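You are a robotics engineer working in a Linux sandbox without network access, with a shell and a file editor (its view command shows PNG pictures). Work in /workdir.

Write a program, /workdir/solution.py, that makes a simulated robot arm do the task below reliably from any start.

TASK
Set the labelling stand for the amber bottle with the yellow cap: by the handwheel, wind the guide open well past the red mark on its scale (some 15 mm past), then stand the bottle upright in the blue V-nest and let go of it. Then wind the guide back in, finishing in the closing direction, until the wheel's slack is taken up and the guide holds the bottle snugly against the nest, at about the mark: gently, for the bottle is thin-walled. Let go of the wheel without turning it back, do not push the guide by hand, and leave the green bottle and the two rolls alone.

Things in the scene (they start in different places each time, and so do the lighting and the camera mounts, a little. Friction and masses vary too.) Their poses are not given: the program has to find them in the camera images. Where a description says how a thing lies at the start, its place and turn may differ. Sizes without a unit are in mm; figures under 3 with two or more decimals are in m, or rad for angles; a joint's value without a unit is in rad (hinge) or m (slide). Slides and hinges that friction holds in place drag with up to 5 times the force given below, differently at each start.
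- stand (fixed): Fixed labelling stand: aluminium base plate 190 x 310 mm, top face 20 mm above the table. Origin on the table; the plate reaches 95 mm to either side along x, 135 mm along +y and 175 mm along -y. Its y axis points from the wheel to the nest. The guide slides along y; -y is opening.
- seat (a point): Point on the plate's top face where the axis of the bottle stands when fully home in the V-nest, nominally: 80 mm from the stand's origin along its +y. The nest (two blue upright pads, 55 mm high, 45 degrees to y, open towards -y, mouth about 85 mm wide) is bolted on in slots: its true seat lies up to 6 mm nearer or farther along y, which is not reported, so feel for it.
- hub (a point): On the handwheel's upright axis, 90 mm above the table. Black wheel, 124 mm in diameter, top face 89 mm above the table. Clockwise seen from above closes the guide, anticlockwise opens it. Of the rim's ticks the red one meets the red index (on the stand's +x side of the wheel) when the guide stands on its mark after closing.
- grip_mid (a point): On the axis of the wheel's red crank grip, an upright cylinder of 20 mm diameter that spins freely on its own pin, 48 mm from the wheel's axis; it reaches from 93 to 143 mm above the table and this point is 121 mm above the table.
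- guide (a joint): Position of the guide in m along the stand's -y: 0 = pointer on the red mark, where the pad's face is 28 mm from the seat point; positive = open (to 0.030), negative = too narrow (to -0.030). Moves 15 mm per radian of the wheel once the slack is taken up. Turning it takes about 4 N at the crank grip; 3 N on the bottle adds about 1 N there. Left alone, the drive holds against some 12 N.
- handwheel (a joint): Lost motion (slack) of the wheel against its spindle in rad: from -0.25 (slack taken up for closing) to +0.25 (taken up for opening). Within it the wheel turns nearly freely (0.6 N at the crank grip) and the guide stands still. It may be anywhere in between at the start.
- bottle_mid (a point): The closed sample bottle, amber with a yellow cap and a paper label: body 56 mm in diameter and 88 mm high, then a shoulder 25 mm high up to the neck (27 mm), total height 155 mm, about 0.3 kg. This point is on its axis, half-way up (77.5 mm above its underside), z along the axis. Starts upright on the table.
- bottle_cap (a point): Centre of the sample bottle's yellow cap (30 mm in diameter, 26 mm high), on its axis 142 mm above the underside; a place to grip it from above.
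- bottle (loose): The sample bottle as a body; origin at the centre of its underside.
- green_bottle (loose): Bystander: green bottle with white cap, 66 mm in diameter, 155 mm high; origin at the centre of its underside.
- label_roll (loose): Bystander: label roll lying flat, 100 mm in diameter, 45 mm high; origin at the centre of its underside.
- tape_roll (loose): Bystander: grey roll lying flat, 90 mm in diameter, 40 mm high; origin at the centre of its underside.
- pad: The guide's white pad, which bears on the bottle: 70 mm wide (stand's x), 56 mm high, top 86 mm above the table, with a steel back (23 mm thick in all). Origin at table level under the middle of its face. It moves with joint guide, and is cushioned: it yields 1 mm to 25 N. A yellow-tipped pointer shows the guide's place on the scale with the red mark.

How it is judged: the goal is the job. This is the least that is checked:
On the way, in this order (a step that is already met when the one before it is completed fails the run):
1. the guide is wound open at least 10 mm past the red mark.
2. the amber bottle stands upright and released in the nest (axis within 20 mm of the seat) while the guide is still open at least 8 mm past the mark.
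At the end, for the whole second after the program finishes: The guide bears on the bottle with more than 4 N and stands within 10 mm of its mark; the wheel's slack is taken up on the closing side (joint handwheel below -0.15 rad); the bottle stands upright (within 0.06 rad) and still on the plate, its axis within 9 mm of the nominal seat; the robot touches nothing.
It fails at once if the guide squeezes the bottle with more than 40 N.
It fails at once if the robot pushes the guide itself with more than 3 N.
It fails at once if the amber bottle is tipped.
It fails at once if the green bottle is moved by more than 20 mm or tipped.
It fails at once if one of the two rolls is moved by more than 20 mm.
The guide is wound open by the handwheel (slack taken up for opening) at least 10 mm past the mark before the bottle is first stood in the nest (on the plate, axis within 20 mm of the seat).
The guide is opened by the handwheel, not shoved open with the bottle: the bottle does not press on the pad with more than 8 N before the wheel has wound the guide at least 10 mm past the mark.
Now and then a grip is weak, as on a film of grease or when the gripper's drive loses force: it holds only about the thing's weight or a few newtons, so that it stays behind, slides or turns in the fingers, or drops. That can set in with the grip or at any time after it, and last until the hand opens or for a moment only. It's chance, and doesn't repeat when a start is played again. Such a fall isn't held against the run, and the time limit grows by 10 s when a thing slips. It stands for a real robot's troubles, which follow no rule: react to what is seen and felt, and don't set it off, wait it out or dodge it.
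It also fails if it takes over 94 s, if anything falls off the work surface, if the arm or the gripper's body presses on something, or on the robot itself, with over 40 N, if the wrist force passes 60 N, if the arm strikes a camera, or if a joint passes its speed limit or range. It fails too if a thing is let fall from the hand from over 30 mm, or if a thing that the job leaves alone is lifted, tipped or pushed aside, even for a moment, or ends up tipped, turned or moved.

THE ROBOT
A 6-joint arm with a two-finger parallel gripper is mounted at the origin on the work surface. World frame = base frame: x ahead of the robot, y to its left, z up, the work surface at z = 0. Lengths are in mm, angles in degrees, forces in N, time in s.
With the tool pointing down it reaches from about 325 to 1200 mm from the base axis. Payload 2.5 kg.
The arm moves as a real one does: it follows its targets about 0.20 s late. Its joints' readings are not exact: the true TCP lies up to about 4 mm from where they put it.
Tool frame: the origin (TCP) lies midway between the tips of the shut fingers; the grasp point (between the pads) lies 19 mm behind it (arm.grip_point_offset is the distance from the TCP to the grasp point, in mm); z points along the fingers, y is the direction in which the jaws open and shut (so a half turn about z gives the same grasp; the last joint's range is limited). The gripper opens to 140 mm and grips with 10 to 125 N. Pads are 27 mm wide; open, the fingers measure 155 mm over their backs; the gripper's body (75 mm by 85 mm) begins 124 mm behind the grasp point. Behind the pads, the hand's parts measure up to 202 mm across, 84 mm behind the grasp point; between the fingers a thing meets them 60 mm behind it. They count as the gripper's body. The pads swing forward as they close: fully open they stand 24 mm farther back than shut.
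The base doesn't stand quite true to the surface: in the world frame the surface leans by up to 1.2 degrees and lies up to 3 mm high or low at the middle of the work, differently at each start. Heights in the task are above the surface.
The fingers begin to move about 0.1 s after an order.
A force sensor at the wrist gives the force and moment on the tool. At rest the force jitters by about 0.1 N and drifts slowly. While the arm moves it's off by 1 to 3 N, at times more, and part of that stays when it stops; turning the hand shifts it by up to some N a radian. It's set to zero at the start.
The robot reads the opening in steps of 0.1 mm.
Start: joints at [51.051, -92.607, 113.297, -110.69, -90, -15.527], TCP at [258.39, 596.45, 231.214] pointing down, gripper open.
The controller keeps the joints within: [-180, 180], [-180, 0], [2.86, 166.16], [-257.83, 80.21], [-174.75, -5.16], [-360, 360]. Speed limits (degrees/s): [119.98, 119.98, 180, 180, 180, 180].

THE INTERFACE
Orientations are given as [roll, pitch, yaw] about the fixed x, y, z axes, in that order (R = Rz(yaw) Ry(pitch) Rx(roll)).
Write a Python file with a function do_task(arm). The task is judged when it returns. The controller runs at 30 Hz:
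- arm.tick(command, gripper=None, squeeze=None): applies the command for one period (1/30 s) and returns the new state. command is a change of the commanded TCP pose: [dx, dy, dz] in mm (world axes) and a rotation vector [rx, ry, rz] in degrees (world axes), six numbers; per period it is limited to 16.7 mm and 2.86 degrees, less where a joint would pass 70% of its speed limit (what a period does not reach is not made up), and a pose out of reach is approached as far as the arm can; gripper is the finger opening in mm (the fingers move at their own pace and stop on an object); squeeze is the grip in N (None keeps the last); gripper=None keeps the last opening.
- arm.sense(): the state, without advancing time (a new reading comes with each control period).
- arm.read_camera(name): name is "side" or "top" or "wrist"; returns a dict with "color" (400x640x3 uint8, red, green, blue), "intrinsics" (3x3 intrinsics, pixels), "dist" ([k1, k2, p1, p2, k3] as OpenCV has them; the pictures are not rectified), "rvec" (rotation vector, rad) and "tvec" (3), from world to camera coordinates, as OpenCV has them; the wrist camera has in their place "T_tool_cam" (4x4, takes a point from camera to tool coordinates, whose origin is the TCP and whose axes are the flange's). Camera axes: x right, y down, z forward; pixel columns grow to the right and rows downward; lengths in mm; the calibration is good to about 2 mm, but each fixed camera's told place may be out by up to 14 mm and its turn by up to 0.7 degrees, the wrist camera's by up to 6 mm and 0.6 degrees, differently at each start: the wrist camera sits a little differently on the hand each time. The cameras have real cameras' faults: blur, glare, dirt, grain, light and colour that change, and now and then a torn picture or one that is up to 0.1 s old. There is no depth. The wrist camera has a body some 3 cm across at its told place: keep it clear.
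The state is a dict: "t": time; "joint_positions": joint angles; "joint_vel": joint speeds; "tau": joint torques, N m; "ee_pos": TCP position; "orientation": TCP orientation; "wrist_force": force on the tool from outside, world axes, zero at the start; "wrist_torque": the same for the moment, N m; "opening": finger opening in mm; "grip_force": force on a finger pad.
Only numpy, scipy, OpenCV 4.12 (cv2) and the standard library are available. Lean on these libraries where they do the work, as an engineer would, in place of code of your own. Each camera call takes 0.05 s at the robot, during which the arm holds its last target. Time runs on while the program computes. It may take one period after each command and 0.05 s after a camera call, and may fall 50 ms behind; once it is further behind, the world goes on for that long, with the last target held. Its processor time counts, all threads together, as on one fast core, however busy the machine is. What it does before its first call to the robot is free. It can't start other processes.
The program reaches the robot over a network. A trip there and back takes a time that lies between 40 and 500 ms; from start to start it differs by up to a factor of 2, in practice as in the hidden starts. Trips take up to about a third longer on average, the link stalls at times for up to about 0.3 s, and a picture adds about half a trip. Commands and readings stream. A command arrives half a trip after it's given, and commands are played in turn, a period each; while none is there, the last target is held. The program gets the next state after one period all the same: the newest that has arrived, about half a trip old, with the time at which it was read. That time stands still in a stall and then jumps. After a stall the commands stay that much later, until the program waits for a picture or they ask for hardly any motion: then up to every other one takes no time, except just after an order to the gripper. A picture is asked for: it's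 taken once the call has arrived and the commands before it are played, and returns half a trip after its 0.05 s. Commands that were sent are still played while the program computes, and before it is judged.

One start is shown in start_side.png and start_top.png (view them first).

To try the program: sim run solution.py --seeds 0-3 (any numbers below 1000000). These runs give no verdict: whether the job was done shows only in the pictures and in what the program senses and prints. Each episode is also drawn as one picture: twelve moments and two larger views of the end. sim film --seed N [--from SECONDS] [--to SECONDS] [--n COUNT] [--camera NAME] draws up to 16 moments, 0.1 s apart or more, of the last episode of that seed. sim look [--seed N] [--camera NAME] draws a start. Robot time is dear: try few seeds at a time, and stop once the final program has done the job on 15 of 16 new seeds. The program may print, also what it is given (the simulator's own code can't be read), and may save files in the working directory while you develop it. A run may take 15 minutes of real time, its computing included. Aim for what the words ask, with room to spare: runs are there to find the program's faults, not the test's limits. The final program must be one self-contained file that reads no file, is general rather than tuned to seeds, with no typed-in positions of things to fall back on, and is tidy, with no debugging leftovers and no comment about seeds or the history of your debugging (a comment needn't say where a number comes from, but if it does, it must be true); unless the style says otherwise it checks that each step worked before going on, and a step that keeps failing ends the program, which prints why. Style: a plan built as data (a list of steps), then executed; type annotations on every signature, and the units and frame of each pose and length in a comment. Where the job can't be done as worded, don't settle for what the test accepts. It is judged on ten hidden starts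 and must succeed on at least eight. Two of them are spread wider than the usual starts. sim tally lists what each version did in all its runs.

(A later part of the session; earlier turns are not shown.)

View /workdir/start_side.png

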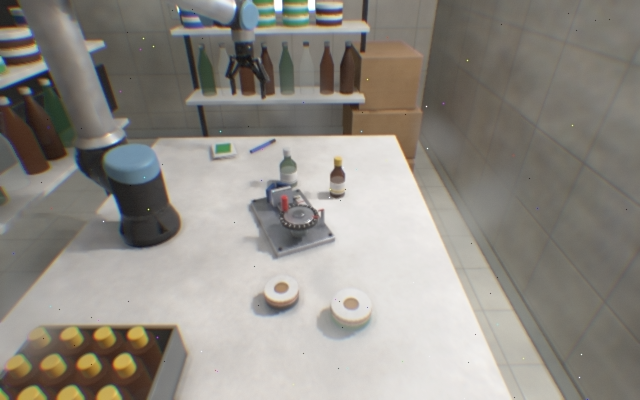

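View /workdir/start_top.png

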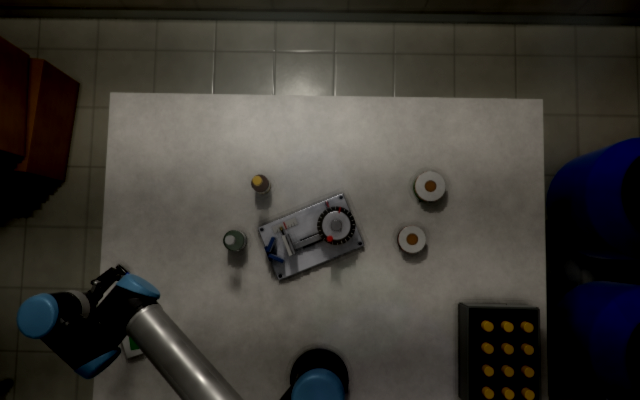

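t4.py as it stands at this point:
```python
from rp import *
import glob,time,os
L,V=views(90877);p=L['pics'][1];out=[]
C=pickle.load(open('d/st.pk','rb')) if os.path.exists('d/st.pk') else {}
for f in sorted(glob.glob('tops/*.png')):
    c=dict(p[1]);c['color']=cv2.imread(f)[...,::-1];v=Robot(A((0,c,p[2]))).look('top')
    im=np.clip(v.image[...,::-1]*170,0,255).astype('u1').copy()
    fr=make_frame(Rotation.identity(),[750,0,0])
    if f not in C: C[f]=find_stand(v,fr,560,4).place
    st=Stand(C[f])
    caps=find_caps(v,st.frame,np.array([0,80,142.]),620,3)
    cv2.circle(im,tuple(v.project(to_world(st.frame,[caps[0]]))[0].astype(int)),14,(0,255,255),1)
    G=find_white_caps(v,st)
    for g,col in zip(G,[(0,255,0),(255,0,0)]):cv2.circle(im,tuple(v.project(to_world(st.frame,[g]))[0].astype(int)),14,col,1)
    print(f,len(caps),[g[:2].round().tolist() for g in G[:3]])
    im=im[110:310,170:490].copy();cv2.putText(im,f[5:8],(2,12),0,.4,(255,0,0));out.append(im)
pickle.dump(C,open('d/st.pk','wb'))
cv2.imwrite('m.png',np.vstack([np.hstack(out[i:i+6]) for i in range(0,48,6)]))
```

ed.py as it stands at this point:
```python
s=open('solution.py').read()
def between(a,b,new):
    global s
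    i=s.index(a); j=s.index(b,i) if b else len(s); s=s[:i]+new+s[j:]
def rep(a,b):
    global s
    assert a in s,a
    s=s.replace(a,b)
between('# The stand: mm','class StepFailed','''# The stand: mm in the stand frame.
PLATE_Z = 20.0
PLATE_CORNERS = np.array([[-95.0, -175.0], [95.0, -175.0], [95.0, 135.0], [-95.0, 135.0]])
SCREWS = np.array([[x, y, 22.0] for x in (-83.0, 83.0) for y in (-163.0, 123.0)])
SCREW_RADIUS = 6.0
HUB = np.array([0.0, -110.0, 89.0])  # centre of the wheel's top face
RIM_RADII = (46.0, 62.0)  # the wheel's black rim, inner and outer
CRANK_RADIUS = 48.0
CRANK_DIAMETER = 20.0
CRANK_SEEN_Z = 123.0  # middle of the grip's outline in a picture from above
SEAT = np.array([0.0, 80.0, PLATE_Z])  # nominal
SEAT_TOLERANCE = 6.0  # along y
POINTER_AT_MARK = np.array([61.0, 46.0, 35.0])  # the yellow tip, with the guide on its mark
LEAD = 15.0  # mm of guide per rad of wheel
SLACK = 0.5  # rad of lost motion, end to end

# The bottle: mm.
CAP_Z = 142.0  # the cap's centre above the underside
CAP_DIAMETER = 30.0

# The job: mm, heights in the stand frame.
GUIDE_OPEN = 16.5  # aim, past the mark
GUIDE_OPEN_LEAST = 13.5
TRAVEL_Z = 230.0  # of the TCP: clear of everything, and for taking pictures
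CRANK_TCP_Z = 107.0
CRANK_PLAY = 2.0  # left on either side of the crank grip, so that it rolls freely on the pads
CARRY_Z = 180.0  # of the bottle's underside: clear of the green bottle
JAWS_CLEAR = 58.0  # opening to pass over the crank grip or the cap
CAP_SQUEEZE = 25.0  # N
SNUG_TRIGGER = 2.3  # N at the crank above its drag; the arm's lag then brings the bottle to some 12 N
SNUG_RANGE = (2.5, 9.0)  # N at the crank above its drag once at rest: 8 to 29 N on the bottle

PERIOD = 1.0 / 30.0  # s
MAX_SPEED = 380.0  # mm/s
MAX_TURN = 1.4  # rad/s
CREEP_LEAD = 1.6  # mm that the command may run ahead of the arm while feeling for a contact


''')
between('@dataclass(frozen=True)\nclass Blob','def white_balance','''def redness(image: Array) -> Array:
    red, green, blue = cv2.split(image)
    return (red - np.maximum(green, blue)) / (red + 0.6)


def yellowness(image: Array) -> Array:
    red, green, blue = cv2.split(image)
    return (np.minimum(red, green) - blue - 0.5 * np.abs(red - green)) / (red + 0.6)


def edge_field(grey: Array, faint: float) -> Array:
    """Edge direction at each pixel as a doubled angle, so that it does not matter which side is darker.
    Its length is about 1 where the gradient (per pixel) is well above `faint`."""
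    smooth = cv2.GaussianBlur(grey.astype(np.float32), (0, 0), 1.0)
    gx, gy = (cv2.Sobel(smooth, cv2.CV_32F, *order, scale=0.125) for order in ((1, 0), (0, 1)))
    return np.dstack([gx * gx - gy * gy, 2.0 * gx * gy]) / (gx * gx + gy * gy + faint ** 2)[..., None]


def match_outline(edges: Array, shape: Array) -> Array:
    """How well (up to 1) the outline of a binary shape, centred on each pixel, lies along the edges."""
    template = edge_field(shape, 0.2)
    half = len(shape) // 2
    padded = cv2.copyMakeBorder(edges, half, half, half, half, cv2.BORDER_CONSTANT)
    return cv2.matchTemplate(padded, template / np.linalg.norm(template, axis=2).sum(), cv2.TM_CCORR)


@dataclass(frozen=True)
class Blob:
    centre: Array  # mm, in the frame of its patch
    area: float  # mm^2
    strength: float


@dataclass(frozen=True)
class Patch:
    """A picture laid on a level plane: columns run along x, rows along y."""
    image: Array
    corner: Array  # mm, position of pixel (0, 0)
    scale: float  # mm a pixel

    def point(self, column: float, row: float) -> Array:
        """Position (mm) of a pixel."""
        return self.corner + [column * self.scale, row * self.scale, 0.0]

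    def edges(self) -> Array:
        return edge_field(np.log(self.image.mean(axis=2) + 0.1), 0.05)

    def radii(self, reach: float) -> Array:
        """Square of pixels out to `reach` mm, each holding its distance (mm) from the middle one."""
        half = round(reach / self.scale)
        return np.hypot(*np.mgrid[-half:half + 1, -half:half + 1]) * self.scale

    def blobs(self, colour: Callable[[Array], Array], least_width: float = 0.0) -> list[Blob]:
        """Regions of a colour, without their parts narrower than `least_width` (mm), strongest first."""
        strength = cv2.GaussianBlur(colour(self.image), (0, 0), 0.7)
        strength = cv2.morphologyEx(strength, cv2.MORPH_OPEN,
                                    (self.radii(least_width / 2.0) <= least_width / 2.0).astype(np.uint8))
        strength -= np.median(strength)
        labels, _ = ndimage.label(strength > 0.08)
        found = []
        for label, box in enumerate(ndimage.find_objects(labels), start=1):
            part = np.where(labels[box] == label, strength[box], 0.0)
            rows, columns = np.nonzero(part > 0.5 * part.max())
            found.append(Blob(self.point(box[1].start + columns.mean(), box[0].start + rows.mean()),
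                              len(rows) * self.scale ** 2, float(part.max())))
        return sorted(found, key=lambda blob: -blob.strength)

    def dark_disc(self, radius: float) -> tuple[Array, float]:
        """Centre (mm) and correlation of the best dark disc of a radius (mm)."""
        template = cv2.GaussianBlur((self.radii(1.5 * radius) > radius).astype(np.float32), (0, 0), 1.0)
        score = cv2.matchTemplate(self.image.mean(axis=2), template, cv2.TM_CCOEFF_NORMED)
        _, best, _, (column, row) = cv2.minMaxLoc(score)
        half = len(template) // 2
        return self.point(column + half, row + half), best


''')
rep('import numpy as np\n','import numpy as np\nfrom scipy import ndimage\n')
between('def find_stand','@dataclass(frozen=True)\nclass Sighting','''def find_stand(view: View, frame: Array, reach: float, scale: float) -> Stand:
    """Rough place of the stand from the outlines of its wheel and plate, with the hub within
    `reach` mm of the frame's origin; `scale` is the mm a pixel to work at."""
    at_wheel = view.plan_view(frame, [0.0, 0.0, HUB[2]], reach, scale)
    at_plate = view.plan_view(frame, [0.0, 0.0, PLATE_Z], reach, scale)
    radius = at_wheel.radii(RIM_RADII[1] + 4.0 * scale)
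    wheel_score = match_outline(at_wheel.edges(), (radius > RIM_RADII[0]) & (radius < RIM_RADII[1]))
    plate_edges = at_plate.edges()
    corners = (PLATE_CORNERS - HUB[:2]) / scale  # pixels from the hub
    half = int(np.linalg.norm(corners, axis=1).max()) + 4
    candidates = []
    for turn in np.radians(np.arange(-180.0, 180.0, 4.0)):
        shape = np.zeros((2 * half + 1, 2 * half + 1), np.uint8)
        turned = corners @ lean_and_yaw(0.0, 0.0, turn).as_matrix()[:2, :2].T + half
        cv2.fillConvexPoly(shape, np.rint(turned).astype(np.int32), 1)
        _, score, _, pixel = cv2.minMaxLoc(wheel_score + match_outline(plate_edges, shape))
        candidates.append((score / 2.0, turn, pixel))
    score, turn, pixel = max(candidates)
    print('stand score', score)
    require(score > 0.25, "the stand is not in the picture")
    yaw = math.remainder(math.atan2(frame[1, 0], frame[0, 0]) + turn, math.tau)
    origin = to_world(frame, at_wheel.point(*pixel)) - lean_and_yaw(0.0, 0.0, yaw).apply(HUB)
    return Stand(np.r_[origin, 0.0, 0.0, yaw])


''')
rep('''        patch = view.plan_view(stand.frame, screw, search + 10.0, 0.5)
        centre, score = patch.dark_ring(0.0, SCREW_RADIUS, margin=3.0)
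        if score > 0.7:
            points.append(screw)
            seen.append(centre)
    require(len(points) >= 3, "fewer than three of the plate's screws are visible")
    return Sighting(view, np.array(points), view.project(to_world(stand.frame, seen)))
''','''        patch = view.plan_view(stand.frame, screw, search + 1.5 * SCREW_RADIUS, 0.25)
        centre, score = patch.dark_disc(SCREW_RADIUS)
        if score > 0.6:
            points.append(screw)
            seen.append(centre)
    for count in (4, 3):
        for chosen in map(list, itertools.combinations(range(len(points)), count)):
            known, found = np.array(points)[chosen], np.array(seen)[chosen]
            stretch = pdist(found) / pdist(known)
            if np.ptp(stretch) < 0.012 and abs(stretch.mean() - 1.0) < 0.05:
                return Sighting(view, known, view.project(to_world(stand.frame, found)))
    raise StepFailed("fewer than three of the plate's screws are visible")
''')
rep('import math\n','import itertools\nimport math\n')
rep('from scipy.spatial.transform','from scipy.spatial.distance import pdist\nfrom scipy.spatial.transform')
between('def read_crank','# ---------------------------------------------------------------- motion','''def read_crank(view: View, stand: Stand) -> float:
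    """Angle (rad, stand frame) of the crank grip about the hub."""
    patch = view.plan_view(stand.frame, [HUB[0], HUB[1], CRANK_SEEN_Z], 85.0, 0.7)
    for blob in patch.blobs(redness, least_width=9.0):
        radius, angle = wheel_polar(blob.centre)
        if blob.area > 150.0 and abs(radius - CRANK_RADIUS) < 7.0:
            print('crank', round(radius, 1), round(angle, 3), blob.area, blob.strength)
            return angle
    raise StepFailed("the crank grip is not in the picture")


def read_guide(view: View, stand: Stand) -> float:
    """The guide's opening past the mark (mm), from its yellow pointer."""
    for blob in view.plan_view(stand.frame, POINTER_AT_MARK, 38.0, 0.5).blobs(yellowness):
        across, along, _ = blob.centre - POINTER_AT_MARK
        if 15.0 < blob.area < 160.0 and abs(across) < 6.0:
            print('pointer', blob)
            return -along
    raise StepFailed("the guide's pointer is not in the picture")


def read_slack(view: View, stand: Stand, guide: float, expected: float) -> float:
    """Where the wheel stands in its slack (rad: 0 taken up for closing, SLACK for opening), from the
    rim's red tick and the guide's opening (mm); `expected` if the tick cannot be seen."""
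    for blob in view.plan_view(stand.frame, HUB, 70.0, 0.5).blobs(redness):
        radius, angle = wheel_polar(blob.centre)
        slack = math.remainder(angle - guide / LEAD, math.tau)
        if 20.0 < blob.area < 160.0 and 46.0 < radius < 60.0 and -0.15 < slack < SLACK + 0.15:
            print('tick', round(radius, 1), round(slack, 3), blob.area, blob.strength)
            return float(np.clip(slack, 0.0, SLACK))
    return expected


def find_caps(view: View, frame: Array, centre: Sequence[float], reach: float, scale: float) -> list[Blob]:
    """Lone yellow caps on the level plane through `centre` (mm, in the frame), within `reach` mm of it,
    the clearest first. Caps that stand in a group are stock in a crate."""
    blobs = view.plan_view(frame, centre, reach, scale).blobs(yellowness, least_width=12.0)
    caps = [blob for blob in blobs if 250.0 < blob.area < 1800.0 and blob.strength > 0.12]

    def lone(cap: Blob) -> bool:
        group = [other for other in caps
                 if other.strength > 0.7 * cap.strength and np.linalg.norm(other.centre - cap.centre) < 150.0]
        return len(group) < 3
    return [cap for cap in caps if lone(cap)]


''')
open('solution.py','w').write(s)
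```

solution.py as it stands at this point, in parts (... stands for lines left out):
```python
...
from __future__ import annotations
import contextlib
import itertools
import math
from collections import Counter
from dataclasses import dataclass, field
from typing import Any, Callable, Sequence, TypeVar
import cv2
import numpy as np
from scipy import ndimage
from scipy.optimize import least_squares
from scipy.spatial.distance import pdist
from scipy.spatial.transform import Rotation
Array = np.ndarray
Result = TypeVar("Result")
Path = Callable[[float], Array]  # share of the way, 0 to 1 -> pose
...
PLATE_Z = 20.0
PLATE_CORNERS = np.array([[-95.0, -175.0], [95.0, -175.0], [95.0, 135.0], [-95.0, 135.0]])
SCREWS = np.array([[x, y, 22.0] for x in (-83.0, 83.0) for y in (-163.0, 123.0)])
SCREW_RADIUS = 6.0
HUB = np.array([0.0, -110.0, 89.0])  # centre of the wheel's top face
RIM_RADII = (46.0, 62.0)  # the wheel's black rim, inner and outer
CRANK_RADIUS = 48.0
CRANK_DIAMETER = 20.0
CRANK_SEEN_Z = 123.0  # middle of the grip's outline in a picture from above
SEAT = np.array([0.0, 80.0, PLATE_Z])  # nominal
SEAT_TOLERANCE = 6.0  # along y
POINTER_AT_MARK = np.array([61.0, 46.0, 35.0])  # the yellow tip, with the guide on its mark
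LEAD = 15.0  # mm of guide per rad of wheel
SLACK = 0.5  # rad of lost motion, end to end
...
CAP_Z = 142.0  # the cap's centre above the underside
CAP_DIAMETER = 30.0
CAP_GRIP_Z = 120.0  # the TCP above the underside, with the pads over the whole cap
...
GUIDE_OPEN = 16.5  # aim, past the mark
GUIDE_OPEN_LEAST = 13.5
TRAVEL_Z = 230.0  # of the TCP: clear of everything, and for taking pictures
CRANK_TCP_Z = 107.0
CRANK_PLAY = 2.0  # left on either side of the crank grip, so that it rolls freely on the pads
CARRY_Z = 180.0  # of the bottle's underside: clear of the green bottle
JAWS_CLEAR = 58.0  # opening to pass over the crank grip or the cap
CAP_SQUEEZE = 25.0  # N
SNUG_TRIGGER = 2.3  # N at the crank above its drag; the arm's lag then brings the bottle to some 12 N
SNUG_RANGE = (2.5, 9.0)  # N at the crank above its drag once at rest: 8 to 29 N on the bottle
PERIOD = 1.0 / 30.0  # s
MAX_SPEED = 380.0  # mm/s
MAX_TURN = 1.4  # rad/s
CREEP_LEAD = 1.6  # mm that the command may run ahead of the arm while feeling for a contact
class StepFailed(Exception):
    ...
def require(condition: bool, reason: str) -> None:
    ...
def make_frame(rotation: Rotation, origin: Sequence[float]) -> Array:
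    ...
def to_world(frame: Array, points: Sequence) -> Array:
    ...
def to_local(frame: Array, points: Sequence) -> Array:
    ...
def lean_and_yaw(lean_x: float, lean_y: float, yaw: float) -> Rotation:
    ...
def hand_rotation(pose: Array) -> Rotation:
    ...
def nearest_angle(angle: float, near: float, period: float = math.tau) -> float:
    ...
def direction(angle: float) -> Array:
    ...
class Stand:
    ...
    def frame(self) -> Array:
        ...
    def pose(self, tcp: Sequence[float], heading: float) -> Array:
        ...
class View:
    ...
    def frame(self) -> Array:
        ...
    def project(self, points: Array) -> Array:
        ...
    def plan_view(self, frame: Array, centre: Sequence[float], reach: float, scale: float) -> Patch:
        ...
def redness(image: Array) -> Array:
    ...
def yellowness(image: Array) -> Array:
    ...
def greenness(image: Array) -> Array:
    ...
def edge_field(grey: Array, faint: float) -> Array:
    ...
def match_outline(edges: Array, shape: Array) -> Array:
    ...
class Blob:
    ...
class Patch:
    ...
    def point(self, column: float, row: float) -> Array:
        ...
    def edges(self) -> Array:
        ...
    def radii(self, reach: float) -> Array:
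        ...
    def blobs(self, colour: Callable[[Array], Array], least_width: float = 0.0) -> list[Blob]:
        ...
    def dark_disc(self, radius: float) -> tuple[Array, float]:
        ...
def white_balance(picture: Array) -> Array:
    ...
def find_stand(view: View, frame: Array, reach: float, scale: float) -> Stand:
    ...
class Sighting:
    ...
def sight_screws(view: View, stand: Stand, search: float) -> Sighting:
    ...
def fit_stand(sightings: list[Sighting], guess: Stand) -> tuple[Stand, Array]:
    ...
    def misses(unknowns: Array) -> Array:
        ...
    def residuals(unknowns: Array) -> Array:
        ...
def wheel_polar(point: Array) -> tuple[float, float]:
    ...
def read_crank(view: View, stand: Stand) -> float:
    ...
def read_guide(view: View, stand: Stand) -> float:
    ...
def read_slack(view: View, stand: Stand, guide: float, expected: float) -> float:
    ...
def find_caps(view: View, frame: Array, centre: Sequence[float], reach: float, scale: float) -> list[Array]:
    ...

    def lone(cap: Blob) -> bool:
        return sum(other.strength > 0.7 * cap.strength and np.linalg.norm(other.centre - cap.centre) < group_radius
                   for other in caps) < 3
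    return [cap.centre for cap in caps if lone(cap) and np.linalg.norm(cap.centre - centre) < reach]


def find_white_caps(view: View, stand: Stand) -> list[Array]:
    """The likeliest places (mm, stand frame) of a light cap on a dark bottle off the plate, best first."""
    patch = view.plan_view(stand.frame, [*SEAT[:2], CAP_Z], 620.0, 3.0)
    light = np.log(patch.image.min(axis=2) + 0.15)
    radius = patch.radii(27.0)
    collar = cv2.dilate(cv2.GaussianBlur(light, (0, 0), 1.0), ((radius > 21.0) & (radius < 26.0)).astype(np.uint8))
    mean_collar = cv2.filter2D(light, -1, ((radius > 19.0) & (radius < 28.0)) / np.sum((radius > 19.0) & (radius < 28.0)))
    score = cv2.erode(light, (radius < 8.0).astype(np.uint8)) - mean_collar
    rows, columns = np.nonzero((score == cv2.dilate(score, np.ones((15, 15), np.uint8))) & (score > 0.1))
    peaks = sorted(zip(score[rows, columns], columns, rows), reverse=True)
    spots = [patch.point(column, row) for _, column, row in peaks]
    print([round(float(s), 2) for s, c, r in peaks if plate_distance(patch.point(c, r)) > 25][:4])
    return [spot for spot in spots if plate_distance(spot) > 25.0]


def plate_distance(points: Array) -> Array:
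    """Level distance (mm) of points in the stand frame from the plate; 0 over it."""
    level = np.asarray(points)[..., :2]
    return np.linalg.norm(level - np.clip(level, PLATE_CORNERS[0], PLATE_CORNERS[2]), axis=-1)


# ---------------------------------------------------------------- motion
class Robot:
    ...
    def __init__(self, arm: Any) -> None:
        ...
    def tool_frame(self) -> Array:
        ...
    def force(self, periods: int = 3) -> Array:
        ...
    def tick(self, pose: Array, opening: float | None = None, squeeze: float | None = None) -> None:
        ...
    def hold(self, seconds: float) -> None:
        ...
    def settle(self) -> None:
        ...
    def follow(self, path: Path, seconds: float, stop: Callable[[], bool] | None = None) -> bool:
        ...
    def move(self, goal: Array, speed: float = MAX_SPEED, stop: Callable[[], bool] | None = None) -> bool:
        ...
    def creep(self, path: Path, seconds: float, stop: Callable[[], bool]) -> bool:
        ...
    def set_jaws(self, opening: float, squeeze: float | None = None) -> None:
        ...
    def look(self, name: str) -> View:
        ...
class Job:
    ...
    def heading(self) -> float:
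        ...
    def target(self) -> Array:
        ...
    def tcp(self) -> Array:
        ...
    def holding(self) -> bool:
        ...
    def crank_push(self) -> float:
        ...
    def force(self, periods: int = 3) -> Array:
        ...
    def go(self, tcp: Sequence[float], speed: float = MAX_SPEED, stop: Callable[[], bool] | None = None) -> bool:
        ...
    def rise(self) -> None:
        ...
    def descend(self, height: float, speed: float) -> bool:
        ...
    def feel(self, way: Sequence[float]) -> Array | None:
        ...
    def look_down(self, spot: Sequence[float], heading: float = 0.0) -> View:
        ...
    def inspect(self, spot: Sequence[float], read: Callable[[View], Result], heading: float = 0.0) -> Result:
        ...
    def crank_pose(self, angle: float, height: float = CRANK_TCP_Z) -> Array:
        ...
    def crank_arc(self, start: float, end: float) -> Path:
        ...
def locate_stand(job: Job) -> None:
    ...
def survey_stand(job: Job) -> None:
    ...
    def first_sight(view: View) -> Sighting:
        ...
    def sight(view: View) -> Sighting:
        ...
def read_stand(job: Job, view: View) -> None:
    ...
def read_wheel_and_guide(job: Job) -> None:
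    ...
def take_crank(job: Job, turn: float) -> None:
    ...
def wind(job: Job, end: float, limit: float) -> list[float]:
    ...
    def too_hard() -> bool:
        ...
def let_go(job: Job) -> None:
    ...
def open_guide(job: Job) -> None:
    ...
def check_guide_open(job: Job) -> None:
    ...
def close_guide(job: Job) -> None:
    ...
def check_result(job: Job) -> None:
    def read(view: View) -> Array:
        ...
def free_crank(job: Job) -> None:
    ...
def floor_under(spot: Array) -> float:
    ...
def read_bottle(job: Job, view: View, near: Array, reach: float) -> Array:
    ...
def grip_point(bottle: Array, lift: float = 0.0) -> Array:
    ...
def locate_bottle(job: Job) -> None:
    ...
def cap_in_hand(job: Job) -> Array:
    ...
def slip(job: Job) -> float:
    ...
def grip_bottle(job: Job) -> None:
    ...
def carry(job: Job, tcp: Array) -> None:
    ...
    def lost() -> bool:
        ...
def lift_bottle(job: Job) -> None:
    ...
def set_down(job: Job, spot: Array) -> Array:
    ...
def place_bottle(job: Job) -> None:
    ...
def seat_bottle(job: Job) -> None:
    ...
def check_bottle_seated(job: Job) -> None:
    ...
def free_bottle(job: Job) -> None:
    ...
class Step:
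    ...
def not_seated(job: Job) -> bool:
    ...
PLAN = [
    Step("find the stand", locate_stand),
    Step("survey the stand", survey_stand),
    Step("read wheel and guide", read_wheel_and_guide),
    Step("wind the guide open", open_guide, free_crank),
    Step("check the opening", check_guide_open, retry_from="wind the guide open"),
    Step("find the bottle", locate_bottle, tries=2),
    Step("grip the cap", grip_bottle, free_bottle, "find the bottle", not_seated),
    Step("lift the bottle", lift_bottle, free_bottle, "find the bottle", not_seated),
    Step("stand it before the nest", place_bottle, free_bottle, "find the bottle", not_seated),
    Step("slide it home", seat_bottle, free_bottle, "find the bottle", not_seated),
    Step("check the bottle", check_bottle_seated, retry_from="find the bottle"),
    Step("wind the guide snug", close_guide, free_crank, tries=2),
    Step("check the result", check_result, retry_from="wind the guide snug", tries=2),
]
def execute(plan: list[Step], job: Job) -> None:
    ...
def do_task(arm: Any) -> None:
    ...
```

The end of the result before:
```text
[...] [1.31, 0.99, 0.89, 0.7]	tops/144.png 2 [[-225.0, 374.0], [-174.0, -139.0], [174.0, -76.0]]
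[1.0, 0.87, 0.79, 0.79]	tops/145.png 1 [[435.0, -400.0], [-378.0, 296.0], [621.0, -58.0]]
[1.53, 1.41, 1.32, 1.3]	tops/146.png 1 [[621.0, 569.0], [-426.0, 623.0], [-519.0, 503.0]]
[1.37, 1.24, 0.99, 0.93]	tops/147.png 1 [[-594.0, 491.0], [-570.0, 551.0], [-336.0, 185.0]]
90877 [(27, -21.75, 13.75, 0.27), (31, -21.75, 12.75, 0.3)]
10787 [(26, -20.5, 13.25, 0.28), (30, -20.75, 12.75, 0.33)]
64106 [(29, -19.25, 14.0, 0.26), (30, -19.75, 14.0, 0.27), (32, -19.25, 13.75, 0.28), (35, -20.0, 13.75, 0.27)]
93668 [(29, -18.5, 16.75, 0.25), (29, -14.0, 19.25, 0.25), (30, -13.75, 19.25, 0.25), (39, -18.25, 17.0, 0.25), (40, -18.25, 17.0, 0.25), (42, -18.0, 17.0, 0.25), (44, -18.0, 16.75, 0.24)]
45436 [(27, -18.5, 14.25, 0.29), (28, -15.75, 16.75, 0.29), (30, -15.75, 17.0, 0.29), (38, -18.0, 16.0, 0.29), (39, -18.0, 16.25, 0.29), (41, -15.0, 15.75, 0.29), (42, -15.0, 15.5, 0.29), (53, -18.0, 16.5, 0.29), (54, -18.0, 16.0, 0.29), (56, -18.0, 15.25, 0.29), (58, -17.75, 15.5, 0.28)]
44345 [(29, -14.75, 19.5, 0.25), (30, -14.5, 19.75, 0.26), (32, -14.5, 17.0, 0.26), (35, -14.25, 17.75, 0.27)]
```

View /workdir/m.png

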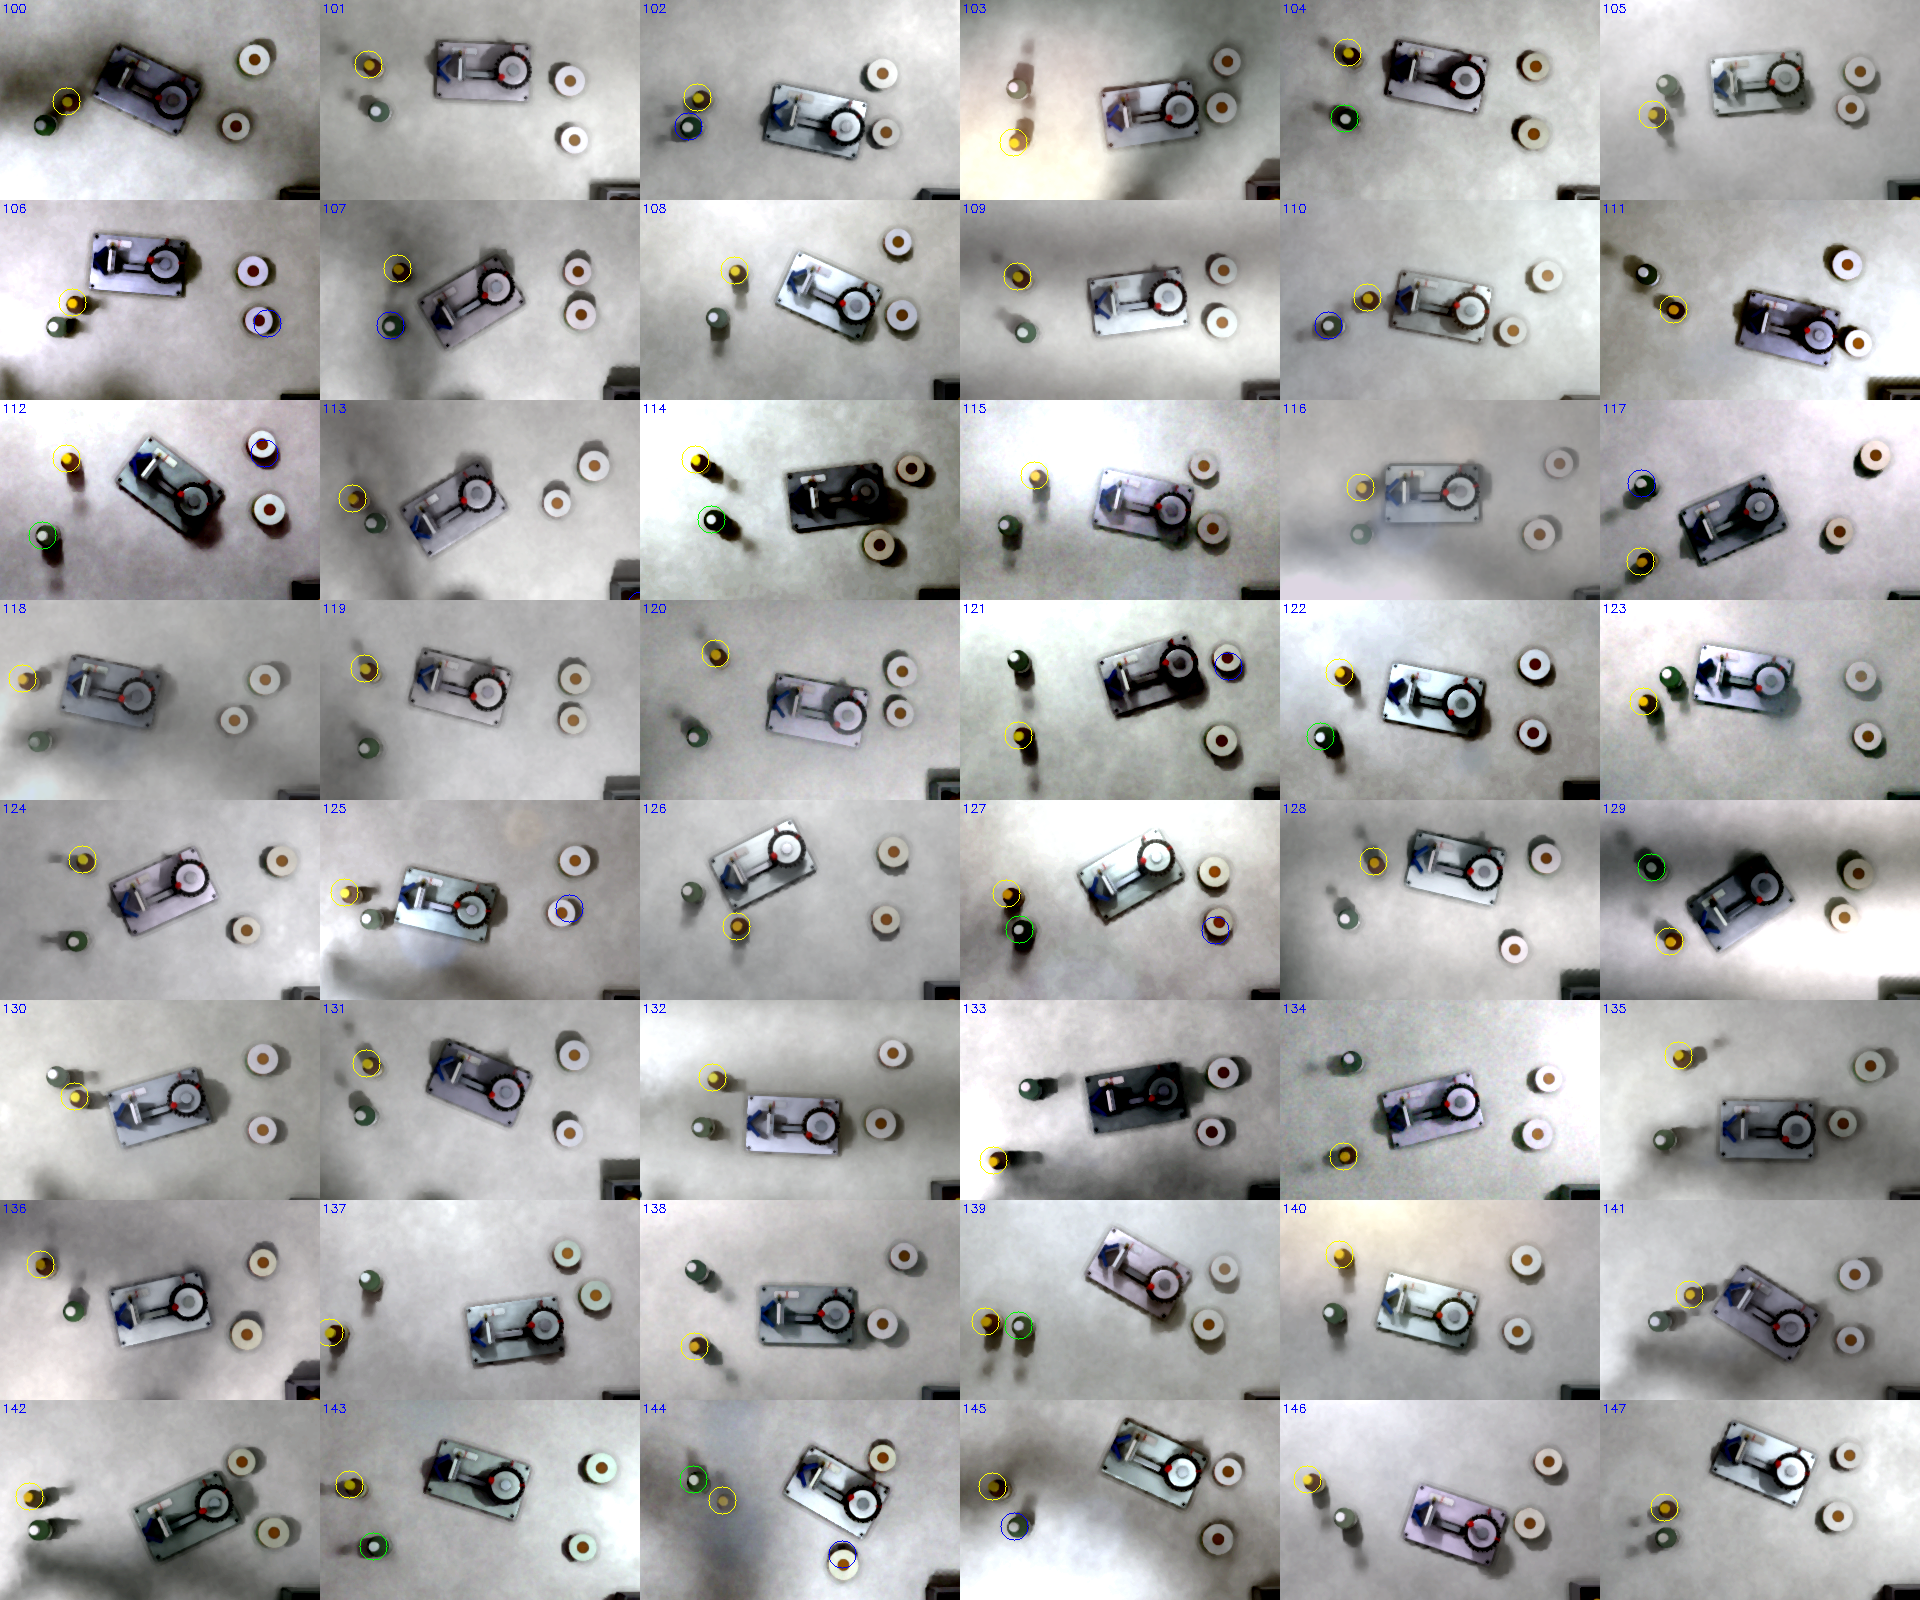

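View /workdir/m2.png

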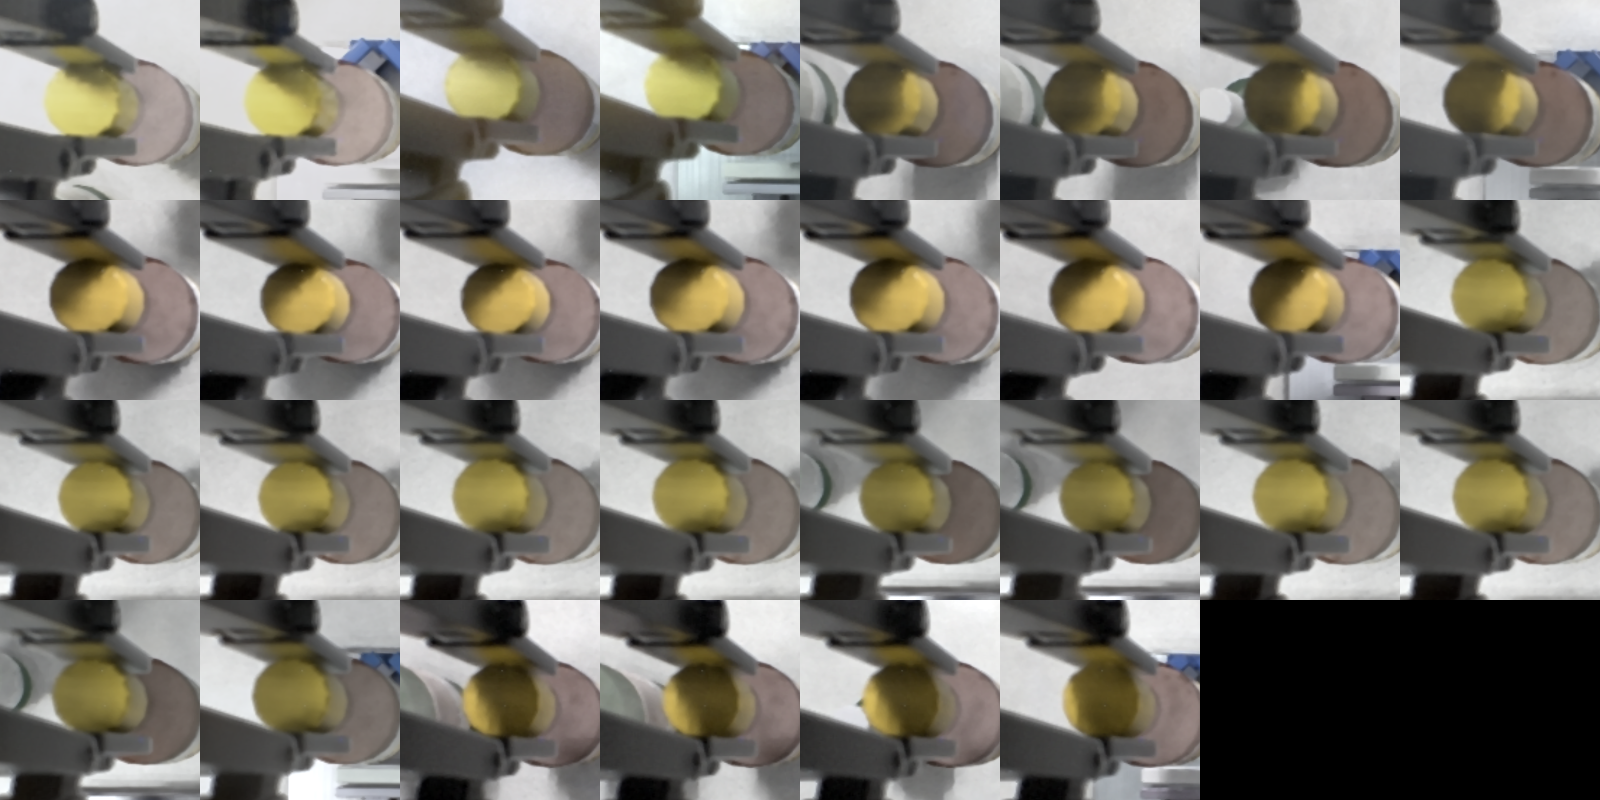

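```bash
cd /workdir; cat > ed4.py <<'E'
exec(open('ed.py').read().split("between('# The stand")[0])
between('def find_white_caps','def plate_distance','''def find_white_caps(view: View, stand: Stand) -> list[Array]:
    """The likeliest places (mm, stand frame) of a light cap on a dark bottle on the light table, best first."""
    patch = view.plan_view(stand.frame, [*SEAT[:2], CAP_Z], 620.0, 3.0)
    light = np.log(patch.image.min(axis=2) + 0.2)
    radius = patch.radii(48.0)
    score = np.zeros_like(light)
    half = len(radius) // 2
    template = cv2.GaussianBlur(((radius < 15.0) | (radius > 34.0)).astype(np.float32), (0, 0), 1.0)
    score[half:-half, half:-half] = cv2.matchTemplate(light, template, cv2.TM_CCOEFF_NORMED)
    rows, columns = np.nonzero((score == cv2.dilate(score, np.ones((15, 15), np.uint8))) & (score > 0.3))
    peaks = sorted(zip(score[rows, columns], columns, rows), reverse=True)
    spots = [patch.point(column, row) for _, column, row in peaks]
    print([round(float(s), 2) for s, c, r in peaks if plate_distance(patch.point(c, r)) > 25][:4])
    return [spot for spot in spots if plate_distance(spot) > 25.0]


''')
open('solution.py','w').write(s)
E
python3 ed4.py; python3 t4.py | paste - -
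```

View /workdir/m.png

```text
[0.62, 0.61, 0.6, 0.51]	tops/100.png 1 [[-264.0, 203.0], [-162.0, 173.0], [-189.0, 317.0]]
[0.71, 0.67, 0.56, 0.53]	tops/101.png 1 [[3.0, 332.0], [-132.0, 317.0], [111.0, 299.0]]
[0.77, 0.71, 0.5, 0.49]	tops/102.png 1 [[-108.0, 365.0], [-18.0, 347.0], [-75.0, 233.0]]
[0.7, 0.67, 0.56, 0.55]	tops/103.png 1 [[171.0, 362.0], [-27.0, 395.0], [450.0, 635.0]]
[0.77, 0.74, 0.57, 0.51]	tops/104.png 2 [[-204.0, 224.0], [-15.0, 257.0], [84.0, -289.0]]
[0.63, 0.61, 0.54, 0.51]	tops/105.png 1 [[-105.0, 290.0], [-27.0, 248.0], [-321.0, 545.0]]
[0.64, 0.63, 0.63, 0.59]	tops/106.png 3 [[-153.0, 149.0], [-228.0, 176.0], [-555.0, 116.0]]
[0.76, 0.73, 0.71, 0.54]	tops/107.png 1 [[186.0, 119.0], [-213.0, -106.0], [60.0, 230.0]]
[0.64, 0.63, 0.54, 0.48]	tops/108.png 2 [[-246.0, 248.0], [-69.0, 266.0], [-378.0, 446.0]]
[0.76, 0.67, 0.63, 0.61]	tops/109.png 1 [[-51.0, 350.0], [117.0, 341.0], [519.0, 251.0]]
[0.75, 0.7, 0.57, 0.53]	tops/110.png 1 [[-144.0, 305.0], [-42.0, 206.0], [-51.0, -223.0]]
[0.69, 0.67, 0.54, 0.53]	tops/111.png 3 [[69.0, 461.0], [-21.0, 347.0], [429.0, -187.0]]
[0.67, 0.61, 0.52, 0.5]	tops/112.png 1 [[-402.0, 119.0], [-162.0, 248.0], [510.0, -253.0]]
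[0.68, 0.67, 0.62, 0.59]	tops/113.png 1 [[87.0, 212.0], [174.0, 215.0], [-507.0, -124.0]]
[0.65, 0.56, 0.54, 0.5]	tops/114.png 1 [[-93.0, 326.0], [111.0, 395.0], [-60.0, 371.0]]
[0.66, 0.62, 0.52, 0.51]	tops/115.png 1 [[-195.0, 362.0], [-3.0, 317.0], [-273.0, 518.0]]
[0.75, 0.68, 0.64, 0.64]	tops/116.png 1 [[-135.0, 203.0], [204.0, -250.0], [198.0, 68.0]]
[0.73, 0.59, 0.58, 0.56]	tops/117.png 1 [[-24.0, 284.0], [198.0, 194.0], [285.0, -196.0]]
[0.65, 0.64, 0.63, 0.62]	tops/118.png 1 [[267.0, -64.0], [-204.0, 158.0], [198.0, 290.0]]
[0.73, 0.72, 0.59, 0.55]	tops/119.png 1 [[-42.0, 263.0], [-273.0, 200.0], [165.0, 80.0]]
[0.7, 0.69, 0.53, 0.49]	tops/120.png 2 [[-165.0, 338.0], [90.0, 326.0], [57.0, -241.0]]
[0.69, 0.65, 0.5, 0.49]	tops/121.png 1 [[-102.0, 419.0], [105.0, 371.0], [-162.0, 221.0]]
[0.68, 0.65, 0.5, 0.47]	tops/122.png 1 [[-219.0, 254.0], [-3.0, 260.0], [-399.0, 464.0]]
[0.63, 0.62, 0.46, 0.45]	tops/123.png 2 [[-135.0, 251.0], [-63.0, 179.0], [-387.0, 539.0]]
[0.82, 0.75, 0.59, 0.51]	tops/124.png 1 [[-42.0, 299.0], [171.0, 179.0], [-210.0, -172.0]]
[0.65, 0.63, 0.62, 0.59]	tops/125.png 1 [[189.0, 80.0], [-267.0, 233.0], [-30.0, 245.0]]
[0.69, 0.56, 0.52, 0.52]	tops/126.png 1 [[-159.0, 134.0], [6.0, 215.0], [177.0, 320.0]]
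[0.67, 0.66, 0.62, 0.55]	tops/127.png 1 [[117.0, 344.0], [-435.0, -394.0], [-15.0, 383.0]]
[0.64, 0.63, 0.58, 0.58]	tops/128.png 1 [[-237.0, 278.0], [-381.0, -94.0], [-54.0, 227.0]]
[0.74, 0.71, 0.52, 0.51]	tops/129.png 1 [[228.0, 158.0], [6.0, 221.0], [-183.0, -259.0]]
[0.61, 0.59, 0.59, 0.55]	tops/130.png 1 [[75.0, 203.0], [-117.0, 611.0], [156.0, 236.0]]
[0.68, 0.67, 0.57, 0.54]	tops/131.png 1 [[-66.0, 314.0], [-222.0, 281.0], [-189.0, 311.0]]
[0.65, 0.63, 0.61, 0.56]	tops/132.png 1 [[-36.0, 224.0], [114.0, 212.0], [87.0, -415.0]]
[0.68, 0.62, 0.6, 0.56]	tops/133.png 1 [[84.0, 272.0], [-333.0, 74.0], [-108.0, 428.0]]
[0.68, 0.67, 0.56, 0.55]	tops/134.png 1 [[-96.0, 275.0], [192.0, 206.0], [183.0, 248.0]]
[0.67, 0.53, 0.53, 0.52]	tops/135.png 1 [[216.0, 239.0], [-33.0, 266.0], [-333.0, 641.0]]
[0.7, 0.64, 0.63, 0.61]	tops/136.png 1 [[195.0, 305.0], [42.0, 248.0], [381.0, 410.0]]
[0.69, 0.66, 0.58, 0.53]	tops/137.png 3 [[54.0, 539.0], [180.0, 413.0], [-222.0, 242.0]]
[0.62, 0.62, 0.56, 0.51]	tops/138.png 2 [[117.0, 305.0], [-105.0, 311.0], [-246.0, 578.0]]
[0.66, 0.64, 0.51, 0.5]	tops/139.png 1 [[-399.0, 275.0], [-387.0, 164.0], [264.0, -301.0]]
[0.68, 0.63, 0.55, 0.54]	tops/140.png 2 [[96.0, 263.0], [-105.0, 242.0], [-324.0, 446.0]]
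[0.63, 0.62, 0.61, 0.53]	tops/141.png 1 [[-78.0, 194.0], [-180.0, 218.0], [-195.0, -64.0]]
[0.65, 0.64, 0.57, 0.54]	tops/142.png 1 [[231.0, 392.0], [129.0, 395.0], [369.0, -37.0]]
[0.73, 0.69, 0.58, 0.57]	tops/143.png 1 [[-324.0, 203.0], [-177.0, 332.0], [-114.0, -373.0]]
[0.69, 0.64, 0.59, 0.53]	tops/144.png 2 [[-228.0, 254.0], [-222.0, 368.0], [-381.0, 164.0]]
[0.74, 0.63, 0.6, 0.54]	tops/145.png 1 [[-288.0, 395.0], [-372.0, 287.0], [-345.0, 278.0]]
[0.7, 0.53, 0.52, 0.5]	tops/146.png 1 [[-117.0, 278.0], [-9.0, 425.0], [-360.0, 485.0]]
[0.75, 0.65, 0.59, 0.58]	tops/147.png 1 [[-336.0, 185.0], [-252.0, 203.0], [84.0, -244.0]]
```

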